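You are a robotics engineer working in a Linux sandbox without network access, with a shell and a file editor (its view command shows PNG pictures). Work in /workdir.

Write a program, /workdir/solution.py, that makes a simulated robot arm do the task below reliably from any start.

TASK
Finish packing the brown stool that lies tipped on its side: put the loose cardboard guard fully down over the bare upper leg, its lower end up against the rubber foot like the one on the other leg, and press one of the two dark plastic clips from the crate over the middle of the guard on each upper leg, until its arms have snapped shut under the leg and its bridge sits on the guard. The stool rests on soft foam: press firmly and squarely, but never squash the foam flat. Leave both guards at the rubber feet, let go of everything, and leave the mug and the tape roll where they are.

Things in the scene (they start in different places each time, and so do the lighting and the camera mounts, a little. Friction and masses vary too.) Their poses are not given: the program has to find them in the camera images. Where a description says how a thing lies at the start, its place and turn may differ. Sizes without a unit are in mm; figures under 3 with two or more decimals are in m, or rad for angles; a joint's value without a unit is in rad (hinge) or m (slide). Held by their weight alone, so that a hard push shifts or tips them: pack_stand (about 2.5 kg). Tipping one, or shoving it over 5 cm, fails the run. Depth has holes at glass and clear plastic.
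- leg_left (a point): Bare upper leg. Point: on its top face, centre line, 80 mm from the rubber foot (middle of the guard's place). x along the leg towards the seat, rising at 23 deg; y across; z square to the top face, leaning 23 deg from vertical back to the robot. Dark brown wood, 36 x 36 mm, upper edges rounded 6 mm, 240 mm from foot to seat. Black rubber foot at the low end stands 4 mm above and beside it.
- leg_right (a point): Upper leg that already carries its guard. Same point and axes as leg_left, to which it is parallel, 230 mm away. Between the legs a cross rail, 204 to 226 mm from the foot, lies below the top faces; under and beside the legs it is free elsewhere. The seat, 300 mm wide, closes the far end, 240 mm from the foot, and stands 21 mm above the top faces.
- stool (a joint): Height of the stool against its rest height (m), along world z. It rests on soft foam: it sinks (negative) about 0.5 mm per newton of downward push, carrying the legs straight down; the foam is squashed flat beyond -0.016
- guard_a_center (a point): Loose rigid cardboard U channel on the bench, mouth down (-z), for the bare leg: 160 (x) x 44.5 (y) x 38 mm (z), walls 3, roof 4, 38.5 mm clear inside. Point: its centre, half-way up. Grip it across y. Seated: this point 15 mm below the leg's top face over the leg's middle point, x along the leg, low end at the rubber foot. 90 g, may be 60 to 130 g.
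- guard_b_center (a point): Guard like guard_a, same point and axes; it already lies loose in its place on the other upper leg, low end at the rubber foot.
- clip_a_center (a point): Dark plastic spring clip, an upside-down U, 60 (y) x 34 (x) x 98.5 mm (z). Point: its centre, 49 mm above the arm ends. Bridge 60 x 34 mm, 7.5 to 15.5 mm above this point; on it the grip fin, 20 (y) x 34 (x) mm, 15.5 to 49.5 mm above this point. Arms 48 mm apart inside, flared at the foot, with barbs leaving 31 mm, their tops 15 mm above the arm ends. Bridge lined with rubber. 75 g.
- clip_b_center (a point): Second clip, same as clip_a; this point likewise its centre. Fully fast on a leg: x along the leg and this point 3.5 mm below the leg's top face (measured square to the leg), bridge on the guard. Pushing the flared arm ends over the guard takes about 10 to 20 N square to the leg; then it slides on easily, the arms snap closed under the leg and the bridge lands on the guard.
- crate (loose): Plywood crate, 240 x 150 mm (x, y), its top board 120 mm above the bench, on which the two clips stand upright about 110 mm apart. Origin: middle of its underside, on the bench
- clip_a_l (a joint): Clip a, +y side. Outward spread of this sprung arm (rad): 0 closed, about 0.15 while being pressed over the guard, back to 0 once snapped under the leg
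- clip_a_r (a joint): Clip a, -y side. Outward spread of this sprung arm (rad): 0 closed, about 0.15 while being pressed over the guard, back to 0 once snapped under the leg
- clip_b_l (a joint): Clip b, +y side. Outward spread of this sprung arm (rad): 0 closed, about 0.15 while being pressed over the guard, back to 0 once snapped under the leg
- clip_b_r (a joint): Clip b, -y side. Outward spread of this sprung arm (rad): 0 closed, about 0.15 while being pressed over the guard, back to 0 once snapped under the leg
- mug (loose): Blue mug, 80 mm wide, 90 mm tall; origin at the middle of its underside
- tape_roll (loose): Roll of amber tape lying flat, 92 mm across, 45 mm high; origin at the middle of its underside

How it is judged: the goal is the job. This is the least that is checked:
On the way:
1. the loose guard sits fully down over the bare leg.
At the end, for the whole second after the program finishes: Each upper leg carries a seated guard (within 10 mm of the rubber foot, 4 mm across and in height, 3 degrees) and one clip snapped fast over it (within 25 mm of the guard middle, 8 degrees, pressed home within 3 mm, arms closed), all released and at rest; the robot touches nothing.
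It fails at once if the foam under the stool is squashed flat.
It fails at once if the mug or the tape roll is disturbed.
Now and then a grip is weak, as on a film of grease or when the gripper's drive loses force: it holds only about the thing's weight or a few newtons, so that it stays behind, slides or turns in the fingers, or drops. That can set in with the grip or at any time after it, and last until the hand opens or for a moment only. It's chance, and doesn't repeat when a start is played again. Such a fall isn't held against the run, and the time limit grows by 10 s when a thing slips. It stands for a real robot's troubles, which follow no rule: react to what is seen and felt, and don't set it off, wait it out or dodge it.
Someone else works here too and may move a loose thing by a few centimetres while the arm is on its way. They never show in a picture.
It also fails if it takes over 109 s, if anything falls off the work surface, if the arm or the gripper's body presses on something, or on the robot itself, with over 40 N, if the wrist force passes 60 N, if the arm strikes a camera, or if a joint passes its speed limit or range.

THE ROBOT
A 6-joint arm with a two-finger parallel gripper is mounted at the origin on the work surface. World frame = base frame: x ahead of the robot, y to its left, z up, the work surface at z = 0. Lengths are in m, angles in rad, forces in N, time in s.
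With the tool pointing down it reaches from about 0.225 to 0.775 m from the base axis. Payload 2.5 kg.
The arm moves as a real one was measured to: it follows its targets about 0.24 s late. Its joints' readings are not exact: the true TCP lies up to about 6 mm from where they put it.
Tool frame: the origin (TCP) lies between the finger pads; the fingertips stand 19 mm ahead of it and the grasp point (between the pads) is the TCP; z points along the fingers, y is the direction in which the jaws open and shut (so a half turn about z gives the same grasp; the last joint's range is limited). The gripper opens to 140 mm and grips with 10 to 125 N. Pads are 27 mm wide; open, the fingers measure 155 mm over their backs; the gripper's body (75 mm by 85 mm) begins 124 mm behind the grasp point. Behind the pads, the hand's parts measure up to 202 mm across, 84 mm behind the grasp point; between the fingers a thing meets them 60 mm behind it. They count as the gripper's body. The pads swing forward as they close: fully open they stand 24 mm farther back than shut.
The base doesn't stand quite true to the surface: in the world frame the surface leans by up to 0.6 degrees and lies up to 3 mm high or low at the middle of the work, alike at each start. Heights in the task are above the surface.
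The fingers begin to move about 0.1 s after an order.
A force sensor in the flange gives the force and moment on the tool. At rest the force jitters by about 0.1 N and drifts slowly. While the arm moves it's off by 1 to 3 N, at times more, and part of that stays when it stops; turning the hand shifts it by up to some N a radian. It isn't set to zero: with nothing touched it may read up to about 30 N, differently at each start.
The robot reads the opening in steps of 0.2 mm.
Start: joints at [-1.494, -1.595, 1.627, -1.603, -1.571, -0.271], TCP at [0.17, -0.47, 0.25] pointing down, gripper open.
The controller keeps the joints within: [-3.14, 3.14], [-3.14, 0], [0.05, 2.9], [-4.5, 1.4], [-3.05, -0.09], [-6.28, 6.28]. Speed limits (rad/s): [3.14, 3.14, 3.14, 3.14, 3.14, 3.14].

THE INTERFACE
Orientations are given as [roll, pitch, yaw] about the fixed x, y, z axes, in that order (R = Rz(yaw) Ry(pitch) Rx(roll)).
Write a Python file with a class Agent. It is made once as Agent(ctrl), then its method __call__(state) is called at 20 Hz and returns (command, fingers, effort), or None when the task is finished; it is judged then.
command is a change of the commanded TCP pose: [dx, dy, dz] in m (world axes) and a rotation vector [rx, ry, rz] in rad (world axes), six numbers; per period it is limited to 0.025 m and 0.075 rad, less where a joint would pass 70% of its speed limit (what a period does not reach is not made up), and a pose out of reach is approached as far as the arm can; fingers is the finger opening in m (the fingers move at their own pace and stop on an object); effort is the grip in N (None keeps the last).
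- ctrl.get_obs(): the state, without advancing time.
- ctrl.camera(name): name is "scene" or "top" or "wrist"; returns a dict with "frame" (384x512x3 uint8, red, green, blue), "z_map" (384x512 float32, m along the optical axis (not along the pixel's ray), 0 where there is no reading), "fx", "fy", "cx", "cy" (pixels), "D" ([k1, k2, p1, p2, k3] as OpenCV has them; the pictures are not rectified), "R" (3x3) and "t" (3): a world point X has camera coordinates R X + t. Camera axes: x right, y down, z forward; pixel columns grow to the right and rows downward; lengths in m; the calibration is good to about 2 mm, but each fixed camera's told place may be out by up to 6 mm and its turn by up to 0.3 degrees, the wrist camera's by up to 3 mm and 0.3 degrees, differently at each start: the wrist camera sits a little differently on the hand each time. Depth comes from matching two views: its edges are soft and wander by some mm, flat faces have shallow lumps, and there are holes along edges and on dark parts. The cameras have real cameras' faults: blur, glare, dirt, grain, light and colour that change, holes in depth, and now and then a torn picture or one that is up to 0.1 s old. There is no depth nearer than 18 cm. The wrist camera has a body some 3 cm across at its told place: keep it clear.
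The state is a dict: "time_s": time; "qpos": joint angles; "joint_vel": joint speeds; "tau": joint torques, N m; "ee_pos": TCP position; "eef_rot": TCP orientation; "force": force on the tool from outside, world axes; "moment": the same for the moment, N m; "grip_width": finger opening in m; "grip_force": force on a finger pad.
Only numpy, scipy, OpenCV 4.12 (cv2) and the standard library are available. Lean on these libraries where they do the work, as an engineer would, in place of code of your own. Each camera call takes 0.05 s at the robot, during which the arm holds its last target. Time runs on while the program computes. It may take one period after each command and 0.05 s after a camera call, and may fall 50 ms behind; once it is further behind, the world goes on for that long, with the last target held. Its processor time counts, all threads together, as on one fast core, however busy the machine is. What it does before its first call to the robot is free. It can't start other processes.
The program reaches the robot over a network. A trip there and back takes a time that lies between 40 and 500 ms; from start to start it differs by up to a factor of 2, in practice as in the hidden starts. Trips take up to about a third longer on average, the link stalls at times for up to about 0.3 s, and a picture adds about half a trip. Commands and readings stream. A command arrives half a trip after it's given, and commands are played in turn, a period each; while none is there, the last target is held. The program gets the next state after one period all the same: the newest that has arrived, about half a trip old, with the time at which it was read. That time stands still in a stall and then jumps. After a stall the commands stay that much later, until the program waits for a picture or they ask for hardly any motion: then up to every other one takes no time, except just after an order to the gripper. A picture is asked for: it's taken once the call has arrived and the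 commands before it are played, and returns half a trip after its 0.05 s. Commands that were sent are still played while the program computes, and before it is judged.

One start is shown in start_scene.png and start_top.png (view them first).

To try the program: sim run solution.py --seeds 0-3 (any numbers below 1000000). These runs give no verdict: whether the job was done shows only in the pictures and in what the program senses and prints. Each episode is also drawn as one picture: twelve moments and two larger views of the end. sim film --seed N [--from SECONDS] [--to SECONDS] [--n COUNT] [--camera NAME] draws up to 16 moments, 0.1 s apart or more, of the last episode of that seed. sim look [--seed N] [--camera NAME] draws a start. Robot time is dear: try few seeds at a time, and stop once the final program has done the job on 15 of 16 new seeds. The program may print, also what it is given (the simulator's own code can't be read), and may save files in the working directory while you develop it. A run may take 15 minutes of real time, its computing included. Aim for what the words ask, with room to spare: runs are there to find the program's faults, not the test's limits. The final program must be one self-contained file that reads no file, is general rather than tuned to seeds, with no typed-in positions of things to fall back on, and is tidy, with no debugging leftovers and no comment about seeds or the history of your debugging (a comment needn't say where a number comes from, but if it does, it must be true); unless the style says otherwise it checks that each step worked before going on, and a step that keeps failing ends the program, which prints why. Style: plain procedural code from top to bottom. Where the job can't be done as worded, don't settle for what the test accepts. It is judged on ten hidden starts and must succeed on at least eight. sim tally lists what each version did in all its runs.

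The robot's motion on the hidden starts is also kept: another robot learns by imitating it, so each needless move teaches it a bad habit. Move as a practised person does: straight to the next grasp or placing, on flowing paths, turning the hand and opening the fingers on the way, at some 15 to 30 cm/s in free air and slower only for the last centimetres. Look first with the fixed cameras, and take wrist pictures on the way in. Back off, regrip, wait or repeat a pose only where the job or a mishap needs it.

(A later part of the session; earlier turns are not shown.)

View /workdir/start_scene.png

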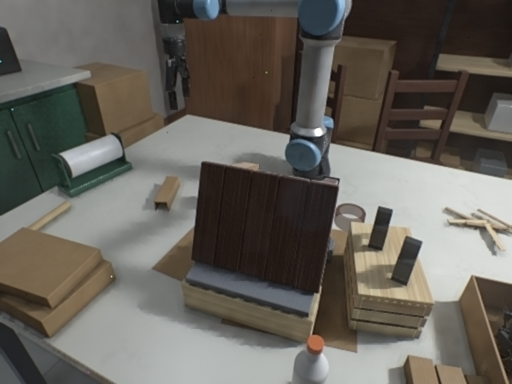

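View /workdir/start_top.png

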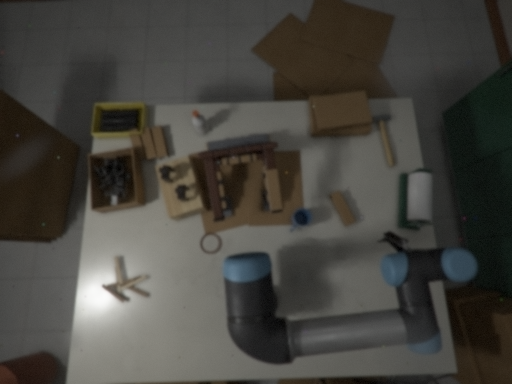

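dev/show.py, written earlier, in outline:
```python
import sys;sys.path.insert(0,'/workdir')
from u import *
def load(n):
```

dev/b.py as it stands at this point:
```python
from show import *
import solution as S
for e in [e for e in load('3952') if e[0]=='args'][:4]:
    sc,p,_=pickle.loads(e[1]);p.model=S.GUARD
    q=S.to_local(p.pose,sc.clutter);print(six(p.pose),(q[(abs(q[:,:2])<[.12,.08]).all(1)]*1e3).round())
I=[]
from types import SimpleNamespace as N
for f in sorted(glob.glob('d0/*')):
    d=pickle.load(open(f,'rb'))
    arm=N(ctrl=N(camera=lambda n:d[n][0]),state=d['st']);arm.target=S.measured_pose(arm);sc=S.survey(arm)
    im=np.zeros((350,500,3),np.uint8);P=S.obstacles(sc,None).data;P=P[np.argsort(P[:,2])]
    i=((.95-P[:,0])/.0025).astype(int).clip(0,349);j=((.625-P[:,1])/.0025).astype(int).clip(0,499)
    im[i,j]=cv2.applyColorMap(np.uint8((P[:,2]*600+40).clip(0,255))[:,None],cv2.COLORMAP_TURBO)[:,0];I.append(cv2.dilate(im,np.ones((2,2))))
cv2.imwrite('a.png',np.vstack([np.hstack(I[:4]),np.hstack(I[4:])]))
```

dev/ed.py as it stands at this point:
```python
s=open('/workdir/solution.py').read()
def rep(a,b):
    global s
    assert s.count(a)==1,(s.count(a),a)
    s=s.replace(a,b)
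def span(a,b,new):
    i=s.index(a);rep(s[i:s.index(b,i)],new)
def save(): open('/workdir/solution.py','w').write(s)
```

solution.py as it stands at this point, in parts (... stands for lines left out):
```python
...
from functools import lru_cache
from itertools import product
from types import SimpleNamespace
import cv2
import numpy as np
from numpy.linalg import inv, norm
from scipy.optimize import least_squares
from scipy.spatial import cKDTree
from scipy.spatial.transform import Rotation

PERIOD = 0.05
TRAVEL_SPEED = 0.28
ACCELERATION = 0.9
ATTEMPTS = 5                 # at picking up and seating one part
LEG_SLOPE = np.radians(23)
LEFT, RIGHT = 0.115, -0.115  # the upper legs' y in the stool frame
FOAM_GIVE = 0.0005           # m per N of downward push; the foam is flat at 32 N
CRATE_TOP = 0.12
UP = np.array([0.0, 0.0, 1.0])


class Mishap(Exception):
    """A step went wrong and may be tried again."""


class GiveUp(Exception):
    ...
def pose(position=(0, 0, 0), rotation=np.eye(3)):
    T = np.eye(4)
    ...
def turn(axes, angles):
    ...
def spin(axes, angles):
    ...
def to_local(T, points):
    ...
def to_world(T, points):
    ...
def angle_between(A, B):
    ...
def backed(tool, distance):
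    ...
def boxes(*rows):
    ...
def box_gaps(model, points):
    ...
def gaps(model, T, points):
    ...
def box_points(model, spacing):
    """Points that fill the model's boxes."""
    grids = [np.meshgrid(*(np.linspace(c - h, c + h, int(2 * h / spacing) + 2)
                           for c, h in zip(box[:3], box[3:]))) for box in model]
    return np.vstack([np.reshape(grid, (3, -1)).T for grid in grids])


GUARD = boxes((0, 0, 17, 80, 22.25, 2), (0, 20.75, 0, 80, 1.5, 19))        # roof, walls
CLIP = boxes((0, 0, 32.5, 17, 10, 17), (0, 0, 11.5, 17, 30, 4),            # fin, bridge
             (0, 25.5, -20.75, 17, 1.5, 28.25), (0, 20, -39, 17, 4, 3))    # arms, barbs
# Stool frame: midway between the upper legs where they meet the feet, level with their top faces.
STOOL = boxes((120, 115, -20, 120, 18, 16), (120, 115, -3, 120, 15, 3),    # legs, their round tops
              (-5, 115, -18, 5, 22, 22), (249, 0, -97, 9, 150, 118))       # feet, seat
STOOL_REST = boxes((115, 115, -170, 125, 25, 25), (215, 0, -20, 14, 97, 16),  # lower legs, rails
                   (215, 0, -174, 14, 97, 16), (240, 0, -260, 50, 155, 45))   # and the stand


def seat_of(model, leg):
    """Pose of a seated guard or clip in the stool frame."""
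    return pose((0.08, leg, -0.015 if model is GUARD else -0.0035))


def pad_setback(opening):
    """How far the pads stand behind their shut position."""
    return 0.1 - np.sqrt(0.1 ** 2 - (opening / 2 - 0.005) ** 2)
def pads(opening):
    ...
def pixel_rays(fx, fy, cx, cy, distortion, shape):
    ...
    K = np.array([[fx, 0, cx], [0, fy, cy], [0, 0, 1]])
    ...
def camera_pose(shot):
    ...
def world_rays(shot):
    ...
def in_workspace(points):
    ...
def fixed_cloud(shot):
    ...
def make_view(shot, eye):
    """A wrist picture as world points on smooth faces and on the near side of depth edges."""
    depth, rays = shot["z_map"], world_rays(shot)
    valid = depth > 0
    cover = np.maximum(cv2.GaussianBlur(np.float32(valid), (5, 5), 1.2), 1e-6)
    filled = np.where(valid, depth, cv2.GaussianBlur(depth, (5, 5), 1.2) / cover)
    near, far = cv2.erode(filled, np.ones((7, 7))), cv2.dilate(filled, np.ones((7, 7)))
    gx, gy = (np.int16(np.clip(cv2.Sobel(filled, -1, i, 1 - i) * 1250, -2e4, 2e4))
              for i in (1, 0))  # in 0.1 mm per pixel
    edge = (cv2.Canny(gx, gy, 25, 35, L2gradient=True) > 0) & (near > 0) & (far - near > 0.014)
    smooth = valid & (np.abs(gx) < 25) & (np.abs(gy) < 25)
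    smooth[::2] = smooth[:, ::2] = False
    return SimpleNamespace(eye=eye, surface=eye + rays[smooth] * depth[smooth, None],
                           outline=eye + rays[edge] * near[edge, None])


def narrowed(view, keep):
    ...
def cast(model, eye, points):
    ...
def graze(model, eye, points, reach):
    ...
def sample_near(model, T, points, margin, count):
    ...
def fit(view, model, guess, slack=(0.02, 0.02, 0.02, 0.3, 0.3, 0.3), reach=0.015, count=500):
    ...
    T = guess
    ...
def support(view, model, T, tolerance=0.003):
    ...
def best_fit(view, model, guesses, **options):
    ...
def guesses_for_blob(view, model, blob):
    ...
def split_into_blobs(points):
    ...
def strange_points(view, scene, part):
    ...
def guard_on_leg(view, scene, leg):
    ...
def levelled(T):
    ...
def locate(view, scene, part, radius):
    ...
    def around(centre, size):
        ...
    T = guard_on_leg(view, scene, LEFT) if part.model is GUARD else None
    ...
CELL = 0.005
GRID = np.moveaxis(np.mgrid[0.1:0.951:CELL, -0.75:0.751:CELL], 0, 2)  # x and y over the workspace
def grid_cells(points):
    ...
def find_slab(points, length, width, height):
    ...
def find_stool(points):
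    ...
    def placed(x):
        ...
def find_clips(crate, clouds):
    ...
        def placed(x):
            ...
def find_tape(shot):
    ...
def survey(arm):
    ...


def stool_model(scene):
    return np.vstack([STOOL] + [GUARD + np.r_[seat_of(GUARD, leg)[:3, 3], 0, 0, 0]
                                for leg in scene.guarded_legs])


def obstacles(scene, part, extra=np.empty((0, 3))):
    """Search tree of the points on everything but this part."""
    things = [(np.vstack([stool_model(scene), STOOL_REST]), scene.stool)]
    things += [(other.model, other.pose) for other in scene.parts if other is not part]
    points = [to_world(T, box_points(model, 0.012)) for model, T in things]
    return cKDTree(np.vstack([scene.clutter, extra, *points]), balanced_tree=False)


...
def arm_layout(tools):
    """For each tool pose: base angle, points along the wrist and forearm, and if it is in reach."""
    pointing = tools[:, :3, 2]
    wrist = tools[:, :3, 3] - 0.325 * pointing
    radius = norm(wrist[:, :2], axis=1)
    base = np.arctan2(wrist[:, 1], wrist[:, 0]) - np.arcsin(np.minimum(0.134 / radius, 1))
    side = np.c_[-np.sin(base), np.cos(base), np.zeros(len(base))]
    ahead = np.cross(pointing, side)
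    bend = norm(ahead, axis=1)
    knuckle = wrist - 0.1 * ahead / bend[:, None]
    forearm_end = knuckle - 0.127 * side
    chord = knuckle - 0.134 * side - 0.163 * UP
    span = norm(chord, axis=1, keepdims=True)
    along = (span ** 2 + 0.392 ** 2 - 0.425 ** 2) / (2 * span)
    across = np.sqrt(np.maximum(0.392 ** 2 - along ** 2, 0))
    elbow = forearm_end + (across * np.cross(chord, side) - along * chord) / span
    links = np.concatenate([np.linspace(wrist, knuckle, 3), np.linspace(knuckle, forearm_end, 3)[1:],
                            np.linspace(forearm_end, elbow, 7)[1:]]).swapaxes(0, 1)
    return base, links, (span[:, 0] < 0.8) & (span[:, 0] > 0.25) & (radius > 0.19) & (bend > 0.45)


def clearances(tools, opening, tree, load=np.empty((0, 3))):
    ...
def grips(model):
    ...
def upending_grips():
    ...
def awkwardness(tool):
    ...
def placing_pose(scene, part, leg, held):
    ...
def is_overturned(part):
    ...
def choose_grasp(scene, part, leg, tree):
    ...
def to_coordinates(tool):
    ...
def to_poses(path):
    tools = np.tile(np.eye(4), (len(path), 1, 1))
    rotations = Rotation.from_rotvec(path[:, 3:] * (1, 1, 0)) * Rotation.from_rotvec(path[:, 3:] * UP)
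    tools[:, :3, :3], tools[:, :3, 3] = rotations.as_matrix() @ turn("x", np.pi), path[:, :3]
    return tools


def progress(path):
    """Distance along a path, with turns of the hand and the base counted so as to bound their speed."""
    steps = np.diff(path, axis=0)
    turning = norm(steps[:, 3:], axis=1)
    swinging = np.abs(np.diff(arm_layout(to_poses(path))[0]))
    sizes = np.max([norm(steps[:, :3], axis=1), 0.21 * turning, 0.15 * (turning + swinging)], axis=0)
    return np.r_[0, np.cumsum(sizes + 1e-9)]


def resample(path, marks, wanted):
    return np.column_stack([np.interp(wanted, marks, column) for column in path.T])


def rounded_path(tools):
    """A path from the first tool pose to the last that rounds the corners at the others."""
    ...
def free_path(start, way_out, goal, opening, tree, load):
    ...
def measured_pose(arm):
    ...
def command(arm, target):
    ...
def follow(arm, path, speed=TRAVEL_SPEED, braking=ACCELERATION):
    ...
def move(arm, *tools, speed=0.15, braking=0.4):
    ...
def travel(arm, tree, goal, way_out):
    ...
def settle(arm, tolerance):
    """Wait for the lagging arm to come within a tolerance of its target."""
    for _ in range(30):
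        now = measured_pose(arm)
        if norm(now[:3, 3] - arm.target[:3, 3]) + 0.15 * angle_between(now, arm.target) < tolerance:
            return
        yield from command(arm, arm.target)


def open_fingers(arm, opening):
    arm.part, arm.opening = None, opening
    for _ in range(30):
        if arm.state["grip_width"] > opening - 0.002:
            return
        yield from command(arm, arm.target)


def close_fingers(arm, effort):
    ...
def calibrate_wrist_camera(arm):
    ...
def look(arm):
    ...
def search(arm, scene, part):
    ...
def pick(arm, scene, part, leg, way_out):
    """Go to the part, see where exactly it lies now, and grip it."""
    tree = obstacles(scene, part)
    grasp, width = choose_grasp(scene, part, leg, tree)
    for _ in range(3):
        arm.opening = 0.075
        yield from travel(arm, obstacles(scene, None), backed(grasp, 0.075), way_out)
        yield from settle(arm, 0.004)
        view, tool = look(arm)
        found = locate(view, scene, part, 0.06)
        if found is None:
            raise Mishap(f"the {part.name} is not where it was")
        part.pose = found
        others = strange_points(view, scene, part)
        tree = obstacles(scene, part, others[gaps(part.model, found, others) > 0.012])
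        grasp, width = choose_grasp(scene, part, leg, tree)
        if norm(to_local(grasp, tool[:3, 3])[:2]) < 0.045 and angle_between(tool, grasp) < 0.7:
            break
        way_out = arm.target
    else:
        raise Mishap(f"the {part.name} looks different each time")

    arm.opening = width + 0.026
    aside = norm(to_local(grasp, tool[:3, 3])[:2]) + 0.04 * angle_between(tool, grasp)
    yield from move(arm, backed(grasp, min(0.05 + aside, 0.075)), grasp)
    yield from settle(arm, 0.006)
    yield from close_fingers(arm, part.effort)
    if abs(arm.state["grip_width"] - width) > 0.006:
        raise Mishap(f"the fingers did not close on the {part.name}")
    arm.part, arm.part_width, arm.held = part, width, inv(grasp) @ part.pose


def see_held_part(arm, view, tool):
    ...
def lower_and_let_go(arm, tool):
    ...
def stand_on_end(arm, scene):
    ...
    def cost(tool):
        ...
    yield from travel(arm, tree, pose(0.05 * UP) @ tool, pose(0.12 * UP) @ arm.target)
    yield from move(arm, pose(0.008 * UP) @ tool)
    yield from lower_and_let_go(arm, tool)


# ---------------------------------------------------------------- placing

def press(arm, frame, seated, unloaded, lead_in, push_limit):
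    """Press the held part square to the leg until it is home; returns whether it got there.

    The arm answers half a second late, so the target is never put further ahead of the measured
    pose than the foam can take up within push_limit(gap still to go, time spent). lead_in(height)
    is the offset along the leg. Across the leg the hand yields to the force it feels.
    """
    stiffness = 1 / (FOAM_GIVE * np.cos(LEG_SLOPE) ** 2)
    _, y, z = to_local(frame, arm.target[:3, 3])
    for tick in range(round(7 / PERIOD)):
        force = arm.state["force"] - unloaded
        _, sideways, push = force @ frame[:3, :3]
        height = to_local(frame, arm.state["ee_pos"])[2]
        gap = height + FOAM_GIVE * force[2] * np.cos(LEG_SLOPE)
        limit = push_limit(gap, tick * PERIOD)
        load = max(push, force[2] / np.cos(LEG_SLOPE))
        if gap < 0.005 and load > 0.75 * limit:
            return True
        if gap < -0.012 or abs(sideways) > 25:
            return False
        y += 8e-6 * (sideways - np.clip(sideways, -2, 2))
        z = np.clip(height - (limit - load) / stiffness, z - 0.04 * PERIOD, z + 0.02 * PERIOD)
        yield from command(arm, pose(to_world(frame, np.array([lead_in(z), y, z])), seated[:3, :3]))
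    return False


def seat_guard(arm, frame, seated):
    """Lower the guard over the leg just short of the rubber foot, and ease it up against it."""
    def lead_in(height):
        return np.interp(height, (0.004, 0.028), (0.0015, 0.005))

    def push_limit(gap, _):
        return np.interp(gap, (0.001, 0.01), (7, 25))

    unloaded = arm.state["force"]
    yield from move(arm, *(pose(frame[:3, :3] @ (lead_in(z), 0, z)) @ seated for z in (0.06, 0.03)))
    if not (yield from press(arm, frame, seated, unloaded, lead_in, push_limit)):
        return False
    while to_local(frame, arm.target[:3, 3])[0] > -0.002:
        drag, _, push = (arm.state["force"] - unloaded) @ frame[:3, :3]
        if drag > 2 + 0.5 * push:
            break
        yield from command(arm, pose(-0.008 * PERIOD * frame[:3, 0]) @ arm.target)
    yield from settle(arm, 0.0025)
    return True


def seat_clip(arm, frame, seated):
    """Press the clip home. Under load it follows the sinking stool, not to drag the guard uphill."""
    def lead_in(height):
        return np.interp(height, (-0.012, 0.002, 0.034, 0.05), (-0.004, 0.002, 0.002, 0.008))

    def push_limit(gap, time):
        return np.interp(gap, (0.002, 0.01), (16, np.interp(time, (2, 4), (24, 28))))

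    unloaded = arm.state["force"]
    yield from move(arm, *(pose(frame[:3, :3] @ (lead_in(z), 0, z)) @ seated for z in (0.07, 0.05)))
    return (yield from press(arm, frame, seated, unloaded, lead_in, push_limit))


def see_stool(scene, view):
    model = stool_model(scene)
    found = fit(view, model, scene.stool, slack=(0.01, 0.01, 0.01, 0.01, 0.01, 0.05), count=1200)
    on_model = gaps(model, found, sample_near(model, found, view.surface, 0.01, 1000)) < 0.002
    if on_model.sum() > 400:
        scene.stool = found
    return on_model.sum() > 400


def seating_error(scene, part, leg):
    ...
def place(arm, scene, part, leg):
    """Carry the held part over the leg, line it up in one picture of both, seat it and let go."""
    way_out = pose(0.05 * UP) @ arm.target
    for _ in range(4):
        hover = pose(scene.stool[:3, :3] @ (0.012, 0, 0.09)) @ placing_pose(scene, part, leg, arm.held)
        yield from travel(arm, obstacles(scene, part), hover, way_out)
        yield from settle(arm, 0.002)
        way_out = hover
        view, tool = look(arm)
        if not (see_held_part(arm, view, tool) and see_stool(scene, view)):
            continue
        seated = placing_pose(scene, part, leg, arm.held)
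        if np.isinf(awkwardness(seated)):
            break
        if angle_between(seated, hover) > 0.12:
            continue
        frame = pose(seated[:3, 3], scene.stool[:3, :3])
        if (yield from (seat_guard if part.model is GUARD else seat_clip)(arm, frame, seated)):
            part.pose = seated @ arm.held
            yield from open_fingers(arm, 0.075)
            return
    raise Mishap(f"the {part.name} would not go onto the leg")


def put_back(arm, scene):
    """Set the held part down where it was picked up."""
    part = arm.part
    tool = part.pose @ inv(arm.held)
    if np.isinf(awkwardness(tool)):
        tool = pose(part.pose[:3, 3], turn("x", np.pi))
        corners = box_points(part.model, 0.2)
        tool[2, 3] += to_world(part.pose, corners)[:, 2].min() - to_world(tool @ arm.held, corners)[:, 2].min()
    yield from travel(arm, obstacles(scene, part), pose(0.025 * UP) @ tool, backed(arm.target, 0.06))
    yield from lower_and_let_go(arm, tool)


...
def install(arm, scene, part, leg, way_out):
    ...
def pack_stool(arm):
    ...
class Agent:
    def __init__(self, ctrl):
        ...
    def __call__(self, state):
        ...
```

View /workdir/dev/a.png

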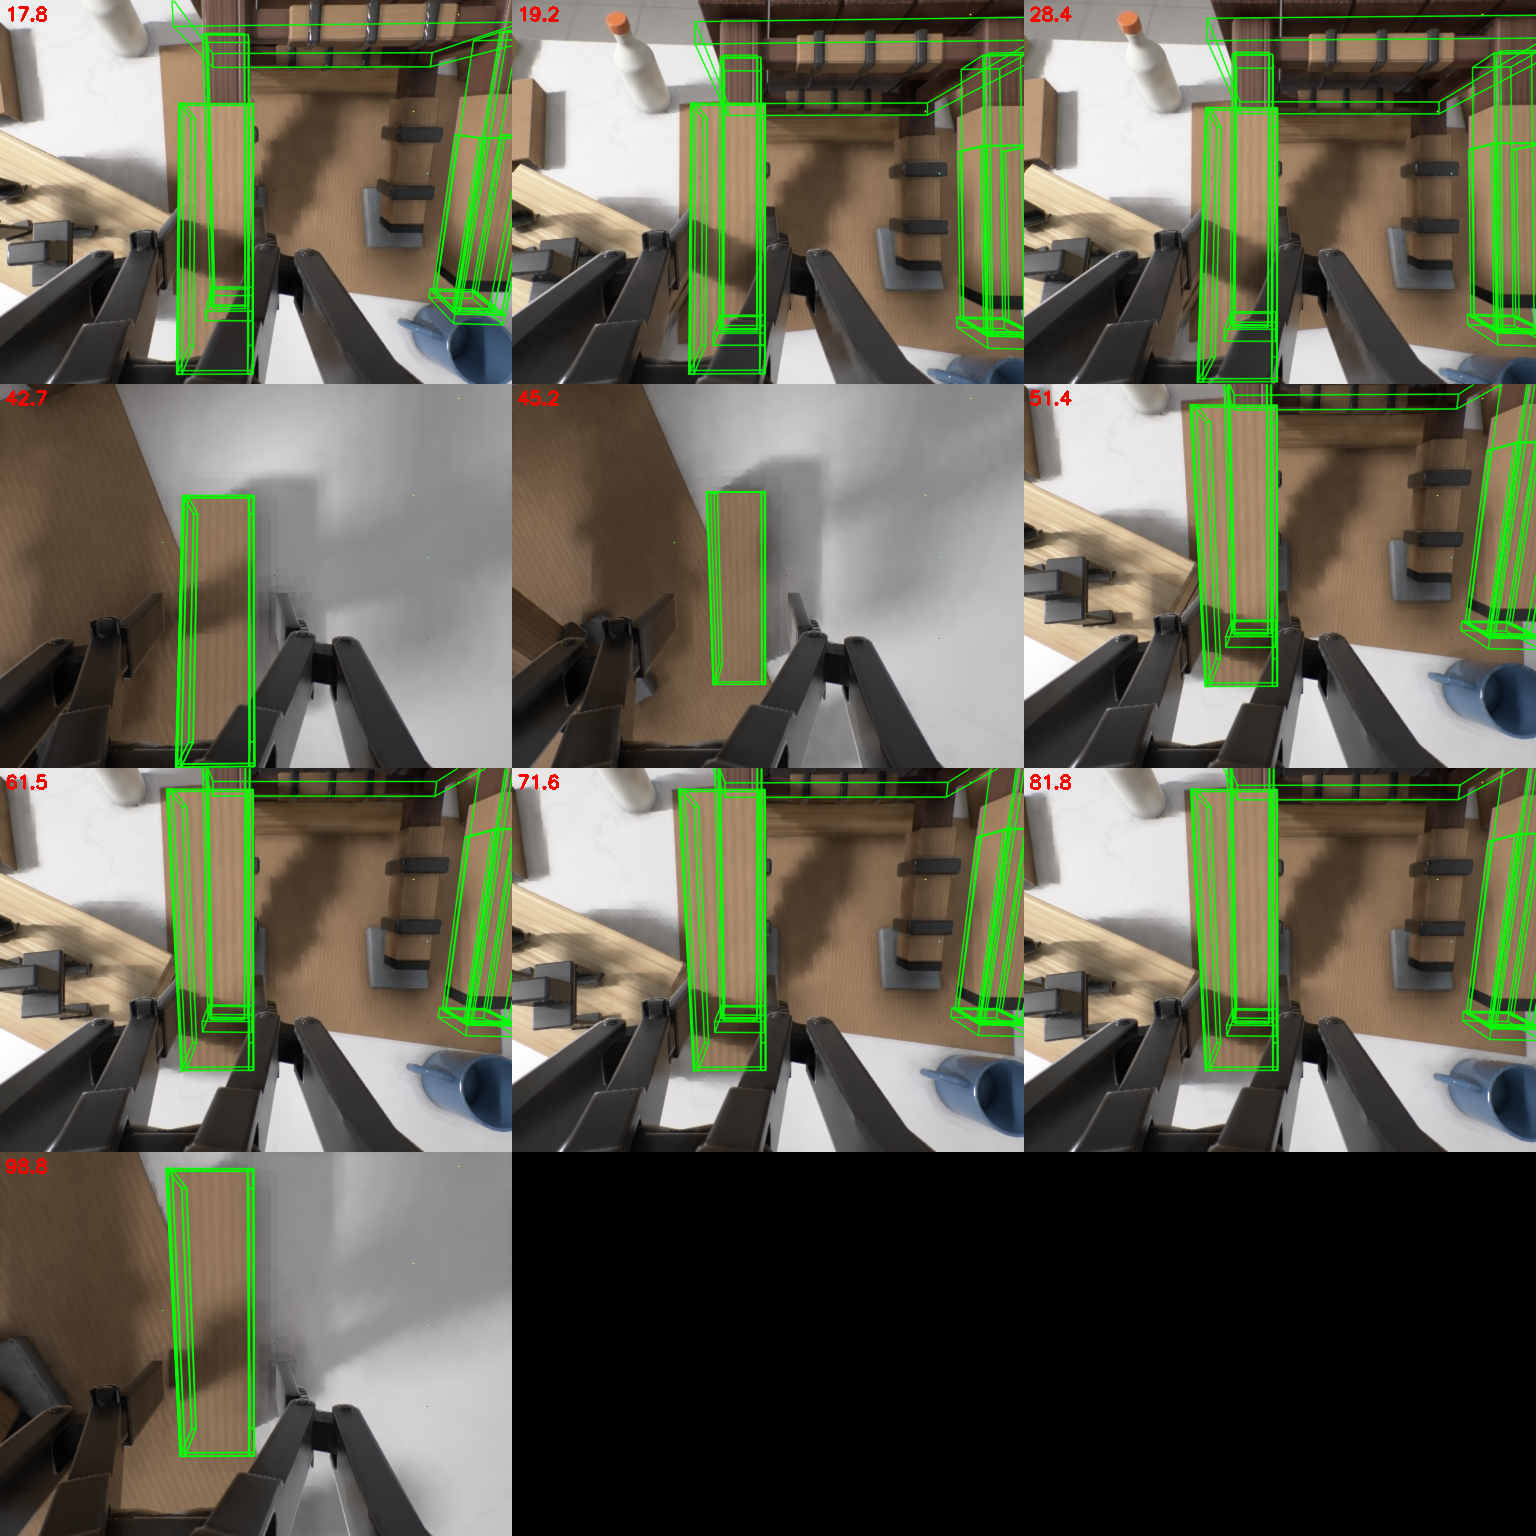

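```bash
cd /workdir/dev; cp log/3952 log/bad1; python3 show.py bad1 sp 0 14; cat > b.py <<'E'
from show import *
import solution as S
from types import SimpleNamespace as N
A=[pickle.loads(e[1]) for e in load('bad1') if e[0]=='args']
sc,p,_=A[0];print('survey',six(sc.stool))
sc,p,_=A[2];p.model=S.GUARD
tr=S.obstacles(sc,p)
for c,g,w in list(S.grips(S.GUARD))[:10]:
    t=p.pose@g;f=S.clearances(np.array([S.backed(t,d) for d in(0,.02,.05,.09,.14)]),w+.026,tr).min(0)
    print(c,six(t),S.awkwardness(t),S.awkwardness(S.placing_pose(sc,p,S.LEFT,np.linalg.inv(g))),f.min(),f.argmin())
q=S.to_local(p.pose,sc.clutter);print((q[(abs(q[:,:2])<[.12,.08]).all(1)]*1e3).round())
E
python3 b.py
```

View /workdir/dev/a.png

```text
3.58 locate (([ 548.9, -314.1,  22. ,  0. ,  0. , 153. ]), ([ 565., -345.,  19.,  0.,  0., 150.])) cpu 0.02
5.34 pick -> None
8.76 see_held_part (True, ([  0.6,  0.1,  8.4, 180. ,  -0.5, -179.8])) cpu 0.02
8.76 see_stool (np.True_, ([438.2, -41.1, 188.9, -0.7, -23.6,  2.4])) cpu 0.04
survey [454.7  -39.63 194.2    0.   -23.    -0.14]
0.0 [ 547.33 -313.84   30.13  180.      0.    153.29] 0.8026225648806176 0.42407583217798117 0.019816243200499642 13
0.6 [ 529.46 -304.85   30.13  180.      0.    153.29] 0.8026225648806176 0.42407583217798117 0.019816243200499628 13
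0.6 [ 565.19 -322.83   30.13  180.      0.    153.29] 0.8026225648806176 0.42407583217798117 0.019816243200499663 13
1.2 [ 511.59 -295.86   30.13  180.      0.    153.29] 0.8026225648806176 0.42407583217798117 0.019816243200499614 13
1.2 [ 583.06 -331.81   30.13  180.      0.    153.29] 0.8026225648806176 0.42407583217798117 0.019816243200499677 13
0.0 [ 547.33 -313.84   30.13  180.     -0.    -26.71] 0.1398552828154569 0.4240758321779811 0.019816243200499642 10
0.6 [ 529.46 -304.85   30.13  180.     -0.    -26.71] 0.1398552828154569 0.4240758321779811 0.019816243200499628 10
0.6 [ 565.19 -322.83   30.13  180.     -0.    -26.71] 0.1398552828154569 0.4240758321779811 0.019816243200499663 10
1.2 [ 511.59 -295.86   30.13  180.     -0.    -26.71] 0.1398552828154569 0.4240758321779811 0.019816243200499614 10
1.2 [ 583.06 -331.81   30.13  180.     -0.    -26.71] 0.1398552828154569 0.4240758321779811 0.019816243200499677 10
[]
```

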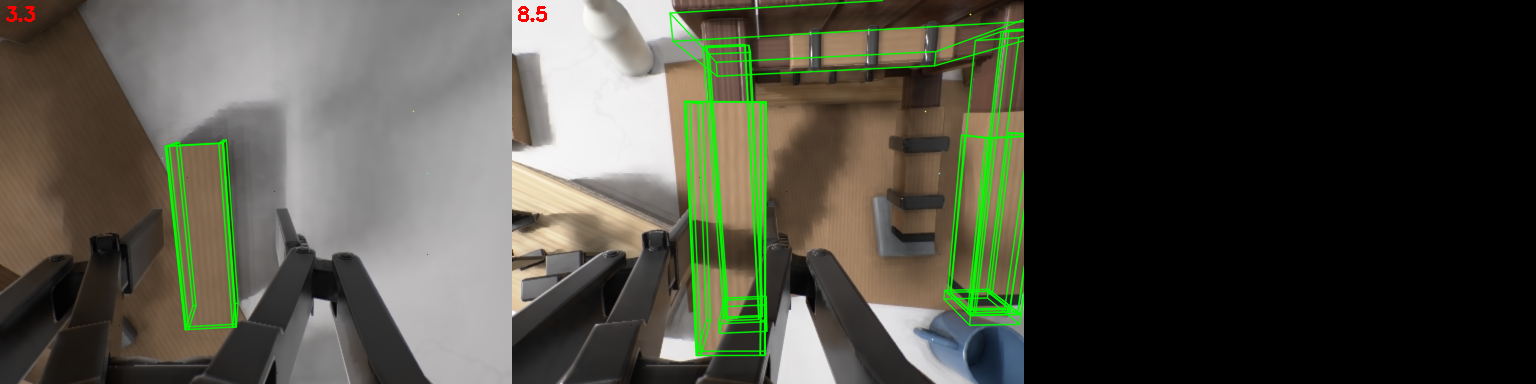

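```bash
cd /workdir/dev; cat > b.py <<'E'
from show import *
import solution as S
for n in('bad1',):
  T=None;mx=np.zeros(2)
  for e in load(n):
    if e[0]=='st':
        if T is not None: mx=np.maximum(mx,[np.linalg.norm(e[2][:3,3]-T[:3,3]),S.angle_between(T,e[2])])
        T=e[2]
    if e[0]=='pic' and T is not None: print(e[3]['time_s'],(e[3]['ee_pos']-T[:3,3])*1e3,S.angle_between(T,S.measured_pose(e[3])),mx,e[3]['qpos']);mx*=0
E
python3 b.py; python3 show.py bad1 a 39.5 43 | cut -c1-130;python3 show.py bad1 a 94 97 | cut -c1-130
```

```text
   39.58 settle [  50.2 -276.  -169.1] [  75.3 -277.8 -114.7] [0.9 0.1 0.5] Fz 0.8 w 43.0 g 44
   39.67 settle [  50.2 -276.  -169.1] [  65.6 -277.3 -136.1] [0.  0.8 0.6] Fz 0.6 w 43.0 g 44
   39.77 settle [  50.2 -276.  -169.1] [  58.3 -276.7 -151.8] [-0.2 -0.3 -0.3] Fz -0.3 w 43.0 g 44
   39.88 settle [  50.2 -276.  -169.1] [  53.9 -276.2 -160.9] [-0.6 -0.8 -0.2] Fz -0.5 w 43.0 g 44
   39.97 settle [  50.2 -276.  -169.1] [  52.  -276.1 -165.1] [ 0.7 -0.9  0.3] Fz 0.6 w 43.0 g 44
   40.08 lower_and_let_go [  50.  -275.9 -169.5] [  50.9 -275.9 -167.5] [ 0.7  0.3 -0.1] Fz 0.2 w 43.0 g 44
   40.17 lower_and_let_go [  49.6 -275.9 -170.5] [  50.4 -275.9 -168.4] [0.4 0.1 0.3] Fz 0.4 w 43.0 g 44
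   40.27 lower_and_let_go [  49.2 -275.9 -171.4] [  50.2 -275.9 -168.9] [0.9 0.2 1.1] Fz 1.3 w 43.0 g 44
   40.37 lower_and_let_go [  48.8 -275.9 -172.3] [  50.1 -275.9 -169.2] [ 0.1 -0.2  0.9] Fz 0.9 w 43.0 g 44
   40.45 lower_and_let_go [  48.4 -275.9 -173.2] [  49.9 -275.9 -169.6] [ 1.  -0.5  0.7] Fz 1.0 w 43.0 g 44
   40.57 lower_and_let_go [  48.  -275.9 -174.1] [  49.5 -275.9 -170.5] [ 0.3 -0.7  1. ] Fz 1.1 w 43.0 g 44
   40.66 lower_and_let_go [  47.6 -275.9 -175. ] [  49.2 -275.8 -171.2] [ 1.1 -0.3  1. ] Fz 1.4 w 43.0 g 44
   40.77 lower_and_let_go [  47.2 -275.9 -175.9] [  48.8 -275.8 -172.2] [0.3 0.7 1.5] Fz 1.4 w 43.0 g 44
   40.87 lower_and_let_go [  46.8 -275.8 -176.9] [  48.4 -275.8 -173.1] [0.5 0.4 1.8] Fz 1.9 w 43.0 g 44
   40.98 lower_and_let_go [  46.4 -275.8 -177.8] [  48.  -275.8 -174. ] [ 1.3 -0.1  0.8] Fz 1.3 w 43.0 g 44
   41.07 lower_and_let_go [  46.  -275.8 -178.7] [  47.6 -275.8 -174.9] [ 0.6 -0.   1.1] Fz 1.3 w 43.0 g 44
   41.17 lower_and_let_go [  45.6 -275.8 -179.6] [  47.2 -275.8 -175.8] [ 1.1 -0.3  0.5] Fz 0.9 w 43.0 g 44
   41.27 lower_and_let_go [  45.2 -275.8 -180.5] [  46.7 -275.8 -176.8] [ 0.7 -0.1  0.8] Fz 1.1 w 43.0 g 44
   41.36 lower_and_let_go [  44.8 -275.8 -181.4] [  46.4 -275.7 -177.5] [ 1.7 -0.2 -0.1] Fz 0.5 w 43.0 g 44
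   41.46 lower_and_let_go [  44.4 -275.8 -182.4] [  46.  -275.7 -178.4] [ 1.1 -0.3  0.7] Fz 1.1 w 43.0 g 44
   41.58 lower_and_let_go [  44.  -275.7 -183.3] [  45.6 -275.7 -179.5] [1.6 0.6 0.6] Fz 1.2 w 43.0 g 44
   41.67 lower_and_let_go [  43.6 -275.7 -184.2] [  45.2 -275.7 -180.4] [ 0.6 -0.   1. ] Fz 1.1 w 43.0 g 44
   41.75 lower_and_let_go [  43.2 -275.7 -185.1] [  44.9 -275.7 -181.1] [ 0.8 -0.7  1. ] Fz 1.3 w 43.0 g 44
   41.87 lower_and_let_go [  42.8 -275.7 -186. ] [  44.4 -275.7 -182.1] [ 1.4 -0.5  1.6] Fz 2.0 w 43.0 g 44
   41.97 lower_and_let_go [  42.4 -275.7 -186.9] [  44.  -275.7 -183. ] [ 1.  -0.4  1.6] Fz 1.9 w 43.0 g 44
   42.07 lower_and_let_go [  42.  -275.7 -187.8] [  43.6 -275.6 -184. ] [ 0.8 -1.4  0.3] Fz 0.6 w 43.0 g 44
   42.17 lower_and_let_go [  41.6 -275.7 -188.8] [  43.2 -275.7 -184.9] [ 1.1 -0.4  2.6] Fz 2.8 w 43.0 g 44
   42.27 lower_and_let_go [  41.2 -275.6 -189.7] [  43.2 -275.8 -185.5] [ 1.7 -0.2  4.8] Fz 5.0 w 43.0 g 45
   42.38 open_fingers [  41.2 -275.6 -189.7] [  43.2 -276.1 -186.2] [2.8 1.4 8.5] Fz 8.9 w 43.0 g 45
   42.47 open_fingers [  41.2 -275.6 -189.7] [  43.1 -276.2 -186.8] [ 2.9  1.6 10.9] Fz 11.2 w 43.0 g 45
   42.55 open_fingers [  41.2 -275.6 -189.7] [  42.9 -276.3 -187.4] [ 3.6  1.  11.4] Fz 11.8 w 43.0 g 45
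   42.67 open_fingers [  41.2 -275.6 -189.7] [  41.5 -275.7 -189. ] [1.  0.3 2.7] Fz 2.9 w 67.4 g 0
   94.06 settle [   1.5 -256.9 -148.8] [   0.1 -256.9 -151.7] [1.4 0.  0.9] Fz 1.4 w 43.0 g 39
   94.16 settle [   1.5 -256.9 -148.8] [   0.1 -256.9 -151.7] [1.4 0.3 0.7] Fz 1.2 w 43.0 g 39
   94.26 settle [   1.5 -256.9 -148.8] [   0.1 -256.9 -151.7] [ 1.4 -0.   0.6] Fz 1.1 w 43.0 g 39
   94.36 lower_and_let_go [   1.1 -256.9 -149.7] [   0.1 -256.9 -151.7] [1.9 0.3 0.8] Fz 1.5 w 43.0 g 39
   94.45 lower_and_let_go [   0.7 -256.9 -150.6] [   0.1 -256.9 -151.7] [ 1.7 -0.   0.9] Fz 1.5 w 43.0 g 39
   94.56 lower_and_let_go [   0.2 -256.9 -151.5] [   0.1 -256.9 -151.8] [1.5 0.2 0.7] Fz 1.2 w 43.0 g 39
   94.64 lower_and_let_go [  -0.2 -256.9 -152.5] [  -0.  -256.9 -152.1] [1.8 0.5 1.1] Fz 1.7 w 43.0 g 39
   94.76 lower_and_let_go [  -0.6 -256.9 -153.4] [  -0.4 -256.9 -152.9] [1.2 1.  1.2] Fz 1.6 w 43.0 g 39
   94.86 lower_and_let_go [  -1.  -256.8 -154.3] [  -0.7 -256.9 -153.6] [1.5 0.1 1.5] Fz 2.0 w 43.0 g 39
   94.95 lower_and_let_go [  -1.4 -256.8 -155.2] [  -1.1 -256.9 -154.4] [ 1.2 -0.1  1.1] Fz 1.5 w 43.0 g 39
   95.05 lower_and_let_go [  -1.8 -256.8 -156.1] [  -1.5 -256.9 -155.3] [1.7 0.  0.8] Fz 1.4 w 43.0 g 39
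   95.15 lower_and_let_go [  -2.2 -256.8 -157. ] [  -1.9 -256.8 -156.2] [2.2 0.3 1.1] Fz 1.9 w 43.0 g 39
   95.25 lower_and_let_go [  -2.6 -256.8 -158. ] [  -2.3 -256.8 -157.1] [2.8 0.9 0.4] Fz 1.5 w 43.0 g 39
   95.35 lower_and_let_go [  -3.  -256.8 -158.9] [  -2.7 -256.8 -158.1] [2.5 0.8 0.5] Fz 1.4 w 43.0 g 39
   95.46 lower_and_let_go [  -3.4 -256.8 -159.8] [  -3.1 -256.8 -159. ] [1.5 0.6 1. ] Fz 1.4 w 43.0 g 39
   95.56 lower_and_let_go [  -3.8 -256.8 -160.7] [  -3.5 -256.8 -160. ] [1.9 0.1 0.7] Fz 1.4 w 43.0 g 39
   95.65 lower_and_let_go [  -4.2 -256.8 -161.6] [  -3.9 -256.8 -160.8] [2.  0.6 1. ] Fz 1.7 w 43.0 g 39
   95.75 lower_and_let_go [  -4.6 -256.8 -162.5] [  -4.3 -256.8 -161.7] [2.6 0.1 1. ] Fz 2.0 w 43.0 g 39
   95.86 lower_and_let_go [  -5.  -256.8 -163.4] [  -4.7 -256.8 -162.7] [2.8 0.  0.8] Fz 1.9 w 43.0 g 39
   95.96 lower_and_let_go [  -5.4 -256.7 -164.4] [  -5.1 -256.8 -163.6] [ 2.1 -0.   0.4] Fz 1.2 w 43.0 g 39
   96.05 lower_and_let_go [  -5.8 -256.7 -165.3] [  -5.5 -256.8 -164.5] [ 2.  -0.1  1. ] Fz 1.7 w 43.0 g 39
   96.15 lower_and_let_go [  -6.2 -256.7 -166.2] [  -5.9 -256.7 -165.4] [2.  0.6 1.1] Fz 1.8 w 43.0 g 39
   96.26 lower_and_let_go [  -6.6 -256.7 -167.1] [  -6.3 -256.7 -166.3] [ 2.  -0.2  1.6] Fz 2.3 w 43.0 g 39
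   96.35 lower_and_let_go [  -7.  -256.7 -168. ] [  -6.6 -256.7 -167.1] [2.3 0.  1.3] Fz 2.1 w 43.0 g 39
   96.46 lower_and_let_go [  -7.4 -256.7 -168.9] [  -7.1 -256.7 -168.1] [1.9 0.2 0.5] Fz 1.2 w 43.0 g 39
   96.55 lower_and_let_go [  -7.8 -256.7 -169.9] [  -7.4 -256.7 -169. ] [1.6 0.3 0.8] Fz 1.4 w 43.0 g 39
   96.64 lower_and_let_go [  -8.2 -256.7 -170.8] [  -7.8 -256.7 -169.8] [1.7 0.1 1.1] Fz 1.7 w 43.0 g 39
   96.75 lower_and_let_go [  -8.6 -256.7 -171.7] [  -8.2 -256.7 -170.8] [ 2.1 -0.2  1.8] Fz 2.5 w 43.0 g 39
   96.84 lower_and_let_go [  -9.  -256.7 -172.6] [  -8.6 -256.7 -171.6] [2.7 0.6 1.1] Fz 2.1 w 43.0 g 39
   96.96 open_fingers [  -9.  -256.7 -172.6] [  -8.7 -256.9 -172.3] [ 6.1  1.6 14.7] Fz 15.9 w 43.0 g 41
Traceback (most recent call last):
  File "/workdir/dev/b.py", line 9, in <module>
    if e[0]=='pic' and T is not None: print(e[3]['time_s'],(e[3]['ee_pos']-T[:3,3])*1e3,S.angle_between(T,S.measured_pose(e[3])),mx,e[3]['qpos']);mx*=0
                                                                                                          ~~~~~~~~~~~~~~~^^^^^^
  File "/workdir/solution.py", line 626, in measured_pose
    return pose(arm.state["ee_pos"], turn("xyz", arm.state["eef_rot"]))
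                ^^^^^^^^^
AttributeError: 'dict' object has no attribute 'state'
```

```bash
cd /workdir/dev; sed -i 's/S.measured_pose(e\[3\])/S.spin("xyz",e[3]["eef_rot"])/' b.py; python3 b.py; cat > c.py <<'E'
from show import *
import solution as S
E=[e for e in load('bad1') if e[0]=='st'];T=np.array([e[2] for e in E]);t=np.array([e[1]['time_s'] for e in E])
d=np.linalg.norm(np.diff(T[:,:3,3],axis=0),axis=1)
for i in np.flatnonzero(d>.015):print(t[i],d[i],E[i][3],E[i+1][3])
E
python3 c.py
```

```text
3.575 [-0.375  -0.1254  0.1304] 0.000658770337037402 [0.0139 0.0221] [-0.7526 -1.1443  1.4632 -1.8897 -1.5708 -0.2283]
8.7583 [-0.0449 -0.1943 -0.0422] 0.0007209004547832682 [0.0138 0.0217] [-0.1573 -1.8577  1.8669 -1.9764 -1.5105 -0.1425]
18.0417 [ 0.099  -0.0042 -0.2289] 0.00048668206501116995 [0.0131 0.0122] [-0.1672 -1.9179  1.9229 -1.9727 -1.5014 -0.1954]
19.55 [-0.0341 -0.0004 -0.1734] 0.001414155867383672 [0.0025 0.0456] [-0.2305 -2.1131  2.206  -2.3036 -1.4203 -0.2225]
28.6667 [ 0.0127  0.0002 -0.3723] 0.00034101240147541825 [0.0109 0.0027] [-0.2288 -2.1114  2.2014 -2.2979 -1.423  -0.2217]
42.975 [-0.0081  0.0035  0.0533] 9.60405836214075e-06 [0.014  0.0234] [-0.7876 -1.2741  2.0151 -2.6377 -1.4658 -0.3011]
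45.4667 [ 0.0445 -0.0868 -3.1074] 0.017645828838429484 [0.0122 0.0659] [-0.7372 -1.2257  1.5849 -1.947  -1.566  -0.2707]
51.675 [-0.0441 -0.0781 -3.2882] 0.0171753430821497 [0.0139 0.0238] [-0.1996 -2.0642  2.0824 -2.0121 -1.4871 -0.2161]
61.8 [-0.0463 -0.0815 -3.2886] 0.017173235820755584 [0.011  0.0034] [-0.194  -2.047   2.0769 -2.0313 -1.4862 -0.2061]
72.025 [-0.0518 -0.0781 -3.2922] 0.01716550496800703 [0.011  0.0048] [-0.1828 -2.026   2.0675 -2.0484 -1.4941 -0.1843]
82.1417 [-0.0567 -0.0813 -3.2988] 0.017151023111263708 [0.011  0.0038] [-0.1721 -2.0015  2.0528 -2.0587 -1.5026 -0.1652]
99.0333 [ 0.0341 -0.0863 -3.1105] 0.017645103698110634 [0.0138 0.0227] [-0.7578 -1.234   1.8245 -2.189  -1.5618 -0.2899]
101.4917 [ 0.0347 -0.0816 -3.1165] 0.01763768362188397 [0.0137 0.0024] [-0.7371 -1.2219  1.5799 -1.9457 -1.566  -0.2712]
107.6833 [-0.0591 -0.0788 -3.2991] 0.017158173441241032 [0.0139 0.0229] [-0.1626 -1.9816  2.0328 -2.049  -1.5127 -0.1489]
```

```bash
cd /workdir/dev; python3 - <<'E'
from ed import *
span('STOOL = boxes','def seat_of','''STOOL = boxes((120, 115, -20, 120, 18, 16), (120, 115, -3, 120, 15, 3),    # legs, their round tops
              (-5, 115, -18, 5, 22, 22), (249, 0, -97, 9, 150, 118),       # feet, seat
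              (215, 0, -19, 11, 97, 12), (215, 0, -17, 14, 62, 14))        # rail, its wrapping
STOOL_REST = boxes((115, 115, -170, 125, 25, 25), (215, 0, -174, 14, 97, 16),  # lower legs and rail
                   (240, 0, -260, 50, 155, 45))                                # stand


''')
rep('''    edge = (cv2.Canny(gx, gy, 25, 35, L2gradient=True) > 0) & (near > 0) & (far - near > 0.014)
''','''    wide_range = cv2.morphologyEx(filled, cv2.MORPH_GRADIENT, np.ones((15, 15)))
    jump = (near > 0) & (far - near > np.maximum(0.014, 0.6 * wide_range))  # not just a steep face
    edge = (cv2.Canny(gx, gy, 25, 35, L2gradient=True) > 0) & jump
''')
rep('"""For each tool pose: base angle, points along','"""For each tool pose: joint angles, points along')
rep('''    return base, links, (span''','''    radial = np.cross(side, UP)
    upper, fore, hand = (np.unwrap(np.arctan2(-v[:, 2], (v * radial).sum(1)))
                         for v in (elbow - 0.163 * UP, forearm_end - elbow, ahead))
    twist = np.unwrap(np.arctan2(-(tools[:, :3, 1] * ahead).sum(1), (tools[:, :3, 0] * ahead).sum(1)))
    joints = np.c_[base, upper, fore - upper, hand - fore - np.pi / 2,
                   -np.arctan2(bend, (pointing * side).sum(1)), twist]
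    return joints, links, (span''')
span('def progress','def resample','''def progress(path):
    """Distance along a path, with turns of the hand and the joints counted so as to bound their speed."""
    steps = np.diff(path, axis=0)
    joint_steps = np.abs(np.diff(arm_layout(to_poses(path))[0], axis=0)).max(1)
    sizes = np.max([norm(steps[:, :3], axis=1), 0.21 * norm(steps[:, 3:], axis=1), 0.16 * joint_steps], 0)
    return np.r_[0, np.cumsum(sizes + 1e-9)]


''')
rep('''        yield from command(arm, arm.target)


def open_fingers''','''        yield from command(arm, arm.target)
    arm.target = measured_pose(arm)  # the controller has cut a command short


def open_fingers''')
rep('''        tree = obstacles(scene, part, others[gaps(part.model, found, others) > 0.012])
''','''        others = others[(gaps(part.model, found, others) > 0.012) & (gaps(HAND, tool, others) > 0)]
        tree = obstacles(scene, part, split_into_blobs(others))
''')
rep('def obstacles(scene, part, extra=np.empty((0, 3))):','def obstacles(scene, part, extra=()):')
rep('[scene.clutter, extra, *points]','[scene.clutter, *extra, *points]')
rep('# Stool frame','HAND = boxes((0, 0, -50, 40, 110, 72))                                     # all that the camera sees of it\n# Stool frame')
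rep('''FOAM_GIVE = 0.0005           # m per N of downward push; the foam is flat at 32 N
''','''FOAM_GIVE = 0.0005           # m per N of downward push; the foam is flat at 32 N
ARM_GIVE = 0.00007           # m per N by which the arm falls short of its target
''')
span('    stiffness = 1 / (FOAM','def seat_guard','''    _, y, z = to_local(frame, arm.target[:3, 3])
    stuck_time = 0
    for _ in range(round(8 / PERIOD)):
        force = arm.state["force"] - unloaded
        _, sideways, push = force @ frame[:3, :3]
        height = to_local(frame, arm.state["ee_pos"])[2]
        gap = height + FOAM_GIVE * force[2] * np.cos(LEG_SLOPE)
        limit = push_limit(gap, stuck_time)
        load = max(push, force[2] / np.cos(LEG_SLOPE))
        if load > 0.75 * limit:
            if gap < 0.005:
                return True
            stuck_time += PERIOD
        if stuck_time > patience or gap < -0.012 or abs(sideways) > 25:
            return False
        y += 8e-6 * (sideways - np.clip(sideways, -2, 2))
        deepest = height - ARM_GIVE * limit - (limit - load) * FOAM_GIVE * np.cos(LEG_SLOPE) ** 2
        if load > limit:
            deepest = max(deepest, z + 0.002 * PERIOD)
        z = np.clip(deepest, z - 0.04 * PERIOD, z + 0.02 * PERIOD * (load > 4))
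        yield from command(arm, pose(to_world(frame, np.array([lead_in(z), y, z])), seated[:3, :3]))
    return False


''')
rep('unloaded, lead_in, push_limit):\n    """Press','unloaded, lead_in, push_limit, patience):\n    """Press')
rep('push_limit(gap still to go, time spent)','push_limit(gap still to go, time stuck)')
rep('def seat_guard(arm, frame, seated):','def seat_guard(arm, frame, seated, failures):')
rep('(0.0015, 0.005))','(0.0015, 0.005)) + 0.006 * failures')
rep('(7, 25)','(7, 20)')
rep('lead_in, push_limit)):','lead_in, push_limit, patience=0.5)):')
rep('lead_in, push_limit))\n','lead_in, push_limit, patience=3))\n')
rep('''    def push_limit(gap, time):
        return np.interp(gap, (0.002, 0.01), (16, np.interp(time, (2, 4), (24, 28))))''','''    def push_limit(gap, stuck_time):
        return np.interp(gap, (0.002, 0.01), (15, np.interp(stuck_time, (1, 2), (23, 27))))''')
rep('''        if (yield from (seat_guard if part.model is GUARD else seat_clip)(arm, frame, seated)):
''','''        steps = seat_guard(arm, frame, seated, failures) if part.model is GUARD else seat_clip(arm, frame, seated)
        failures += 1
        if (yield from steps):
''')
rep('    way_out = pose(0.05 * UP) @ arm.target\n','    way_out, failures = pose(0.05 * UP) @ arm.target, 0\n')
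rep('pose(0.025 * UP) @ tool','pose(0.012 * UP) @ tool')
rep('0.01, 0.01, 0.05), count=1200)','0.01, 0.01, 0.05), reach=0.01, count=1500)')
save()
E
cat > b.py <<'E'
from show import *
import solution as S
from types import SimpleNamespace as N
E=[e[1] for e in load('bad1') if e[0]=='st'][::20]
J=S.arm_layout(np.array([S.pose(s['ee_pos'],S.turn('xyz',s['eef_rot'])) for s in E]))[0];print('ik err',abs(J-[s['qpos'] for s in E]).max(0))
V=[(t,v,S.pose((.456,-.040,.1968),S.turn('xyz',np.radians([0,-23,2.3])))) for t,c,v,tool in views('bad1') if t in(8.7583,18.0417,19.55,51.675)]
for f in sorted(glob.glob('d1/*')):
    log,pics=pickle.load(open(f,'rb'));arm=N(ctrl=N(camera=lambda n:pics[1][1]),state=pics[1][2]);arm.target=S.measured_pose(arm);S.calibrate_wrist_camera(arm)
    P=S.fixed_cloud(pics[0][1]);St=S.find_stool(P[P[:,0]>.3])
    for n,c,st in pics[7:]:
        arm.ctrl=N(camera=lambda n:c,get_obs=lambda:st);V.append((n,S.look(arm)[0],St))
rng=np.random.default_rng(0)
for t,v,St in V:
    R=[];ok=0
    for k in range(12):
        M=S.pose((.15,0,0));sc=N(stool=St@M@S.pose(rng.uniform(-1,1,3)*[.01,.01,.006],S.turn('z',rng.uniform(-.04,.04)))@np.linalg.inv(M),guarded_legs=[S.RIGHT]);ok+=S.see_stool(sc,v);R.append(six(np.linalg.inv(St)@sc.stool@S.pose((.08,.115,0))))
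    print(t,ok,np.median(R,0).round(1),np.ptp(R,axis=0).round(1))
E
python3 b.py
```

```text
ik err [0.0001 0.0005 0.0003 0.0005 0.0001 0.0001]
8.7583 12 [ 80.5 114.6  -0.2  -0.5  -0.4  -0.1] [0.1 0.  0.1 0.  0.  0. ]
18.0417 12 [ 80.2 114.8  -0.1  -0.5  -0.4  -0.1] [0.2 0.1 0.2 0.1 0.1 0.1]
19.55 12 [ 80.3 114.7  -0.1  -0.7  -0.4  -0.1] [0.3 0.  0.2 0.1 0.1 0.1]
51.675 12 [ 82.7 115.6  -1.1  -0.6  -0.5  -0.3] [22.5  0.2  0.2  0.1  0.1  0.1]
held 0 [ 80.4 118.9   1.    0.    0.   -0.3] [23.  14.1 10.9  0.   0.   4.2]
mid 12 [ 77.2 117.    3.    0.3  -0.4   2.2] [0.3 0.1 0.1 0.  0.  0.1]
left 12 [ 78.1 117.4   3.6   0.4  -0.4   2.1] [0.4 0.2 0.3 0.1 0.1 0.1]
left2 12 [ 78.6 116.9   3.6   0.7  -0.4   2.2] [23.7  0.9  0.2  0.1  0.1  0.2]
left3 12 [ 77.9 117.3   3.1   0.1  -0.6   2.3] [0.2 0.1 0.  0.  0.  0.1]
held 0 [ 83.3 111.3  -2.9   0.    0.    0.5] [17.3 18.4 10.9  0.   0.   3.7]
mid 12 [ 81.  115.    6.    0.4  -0.5   2.3] [23.4  1.   0.3  0.   0.1  0. ]
left 12 [ 82.5 115.5   6.6   0.5  -0.5   2.2] [24.   1.2  0.6  0.1  0.2  0.3]
left2 12 [ 83.1 115.3   6.8   0.8  -0.5   2.3] [28.7  0.9  0.4  0.3  0.1  0.4]
left3 12 [ 81.8 115.5   5.9   0.3  -0.8   2.4] [18.2  0.7  2.6  0.5  1.   0.4]
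```

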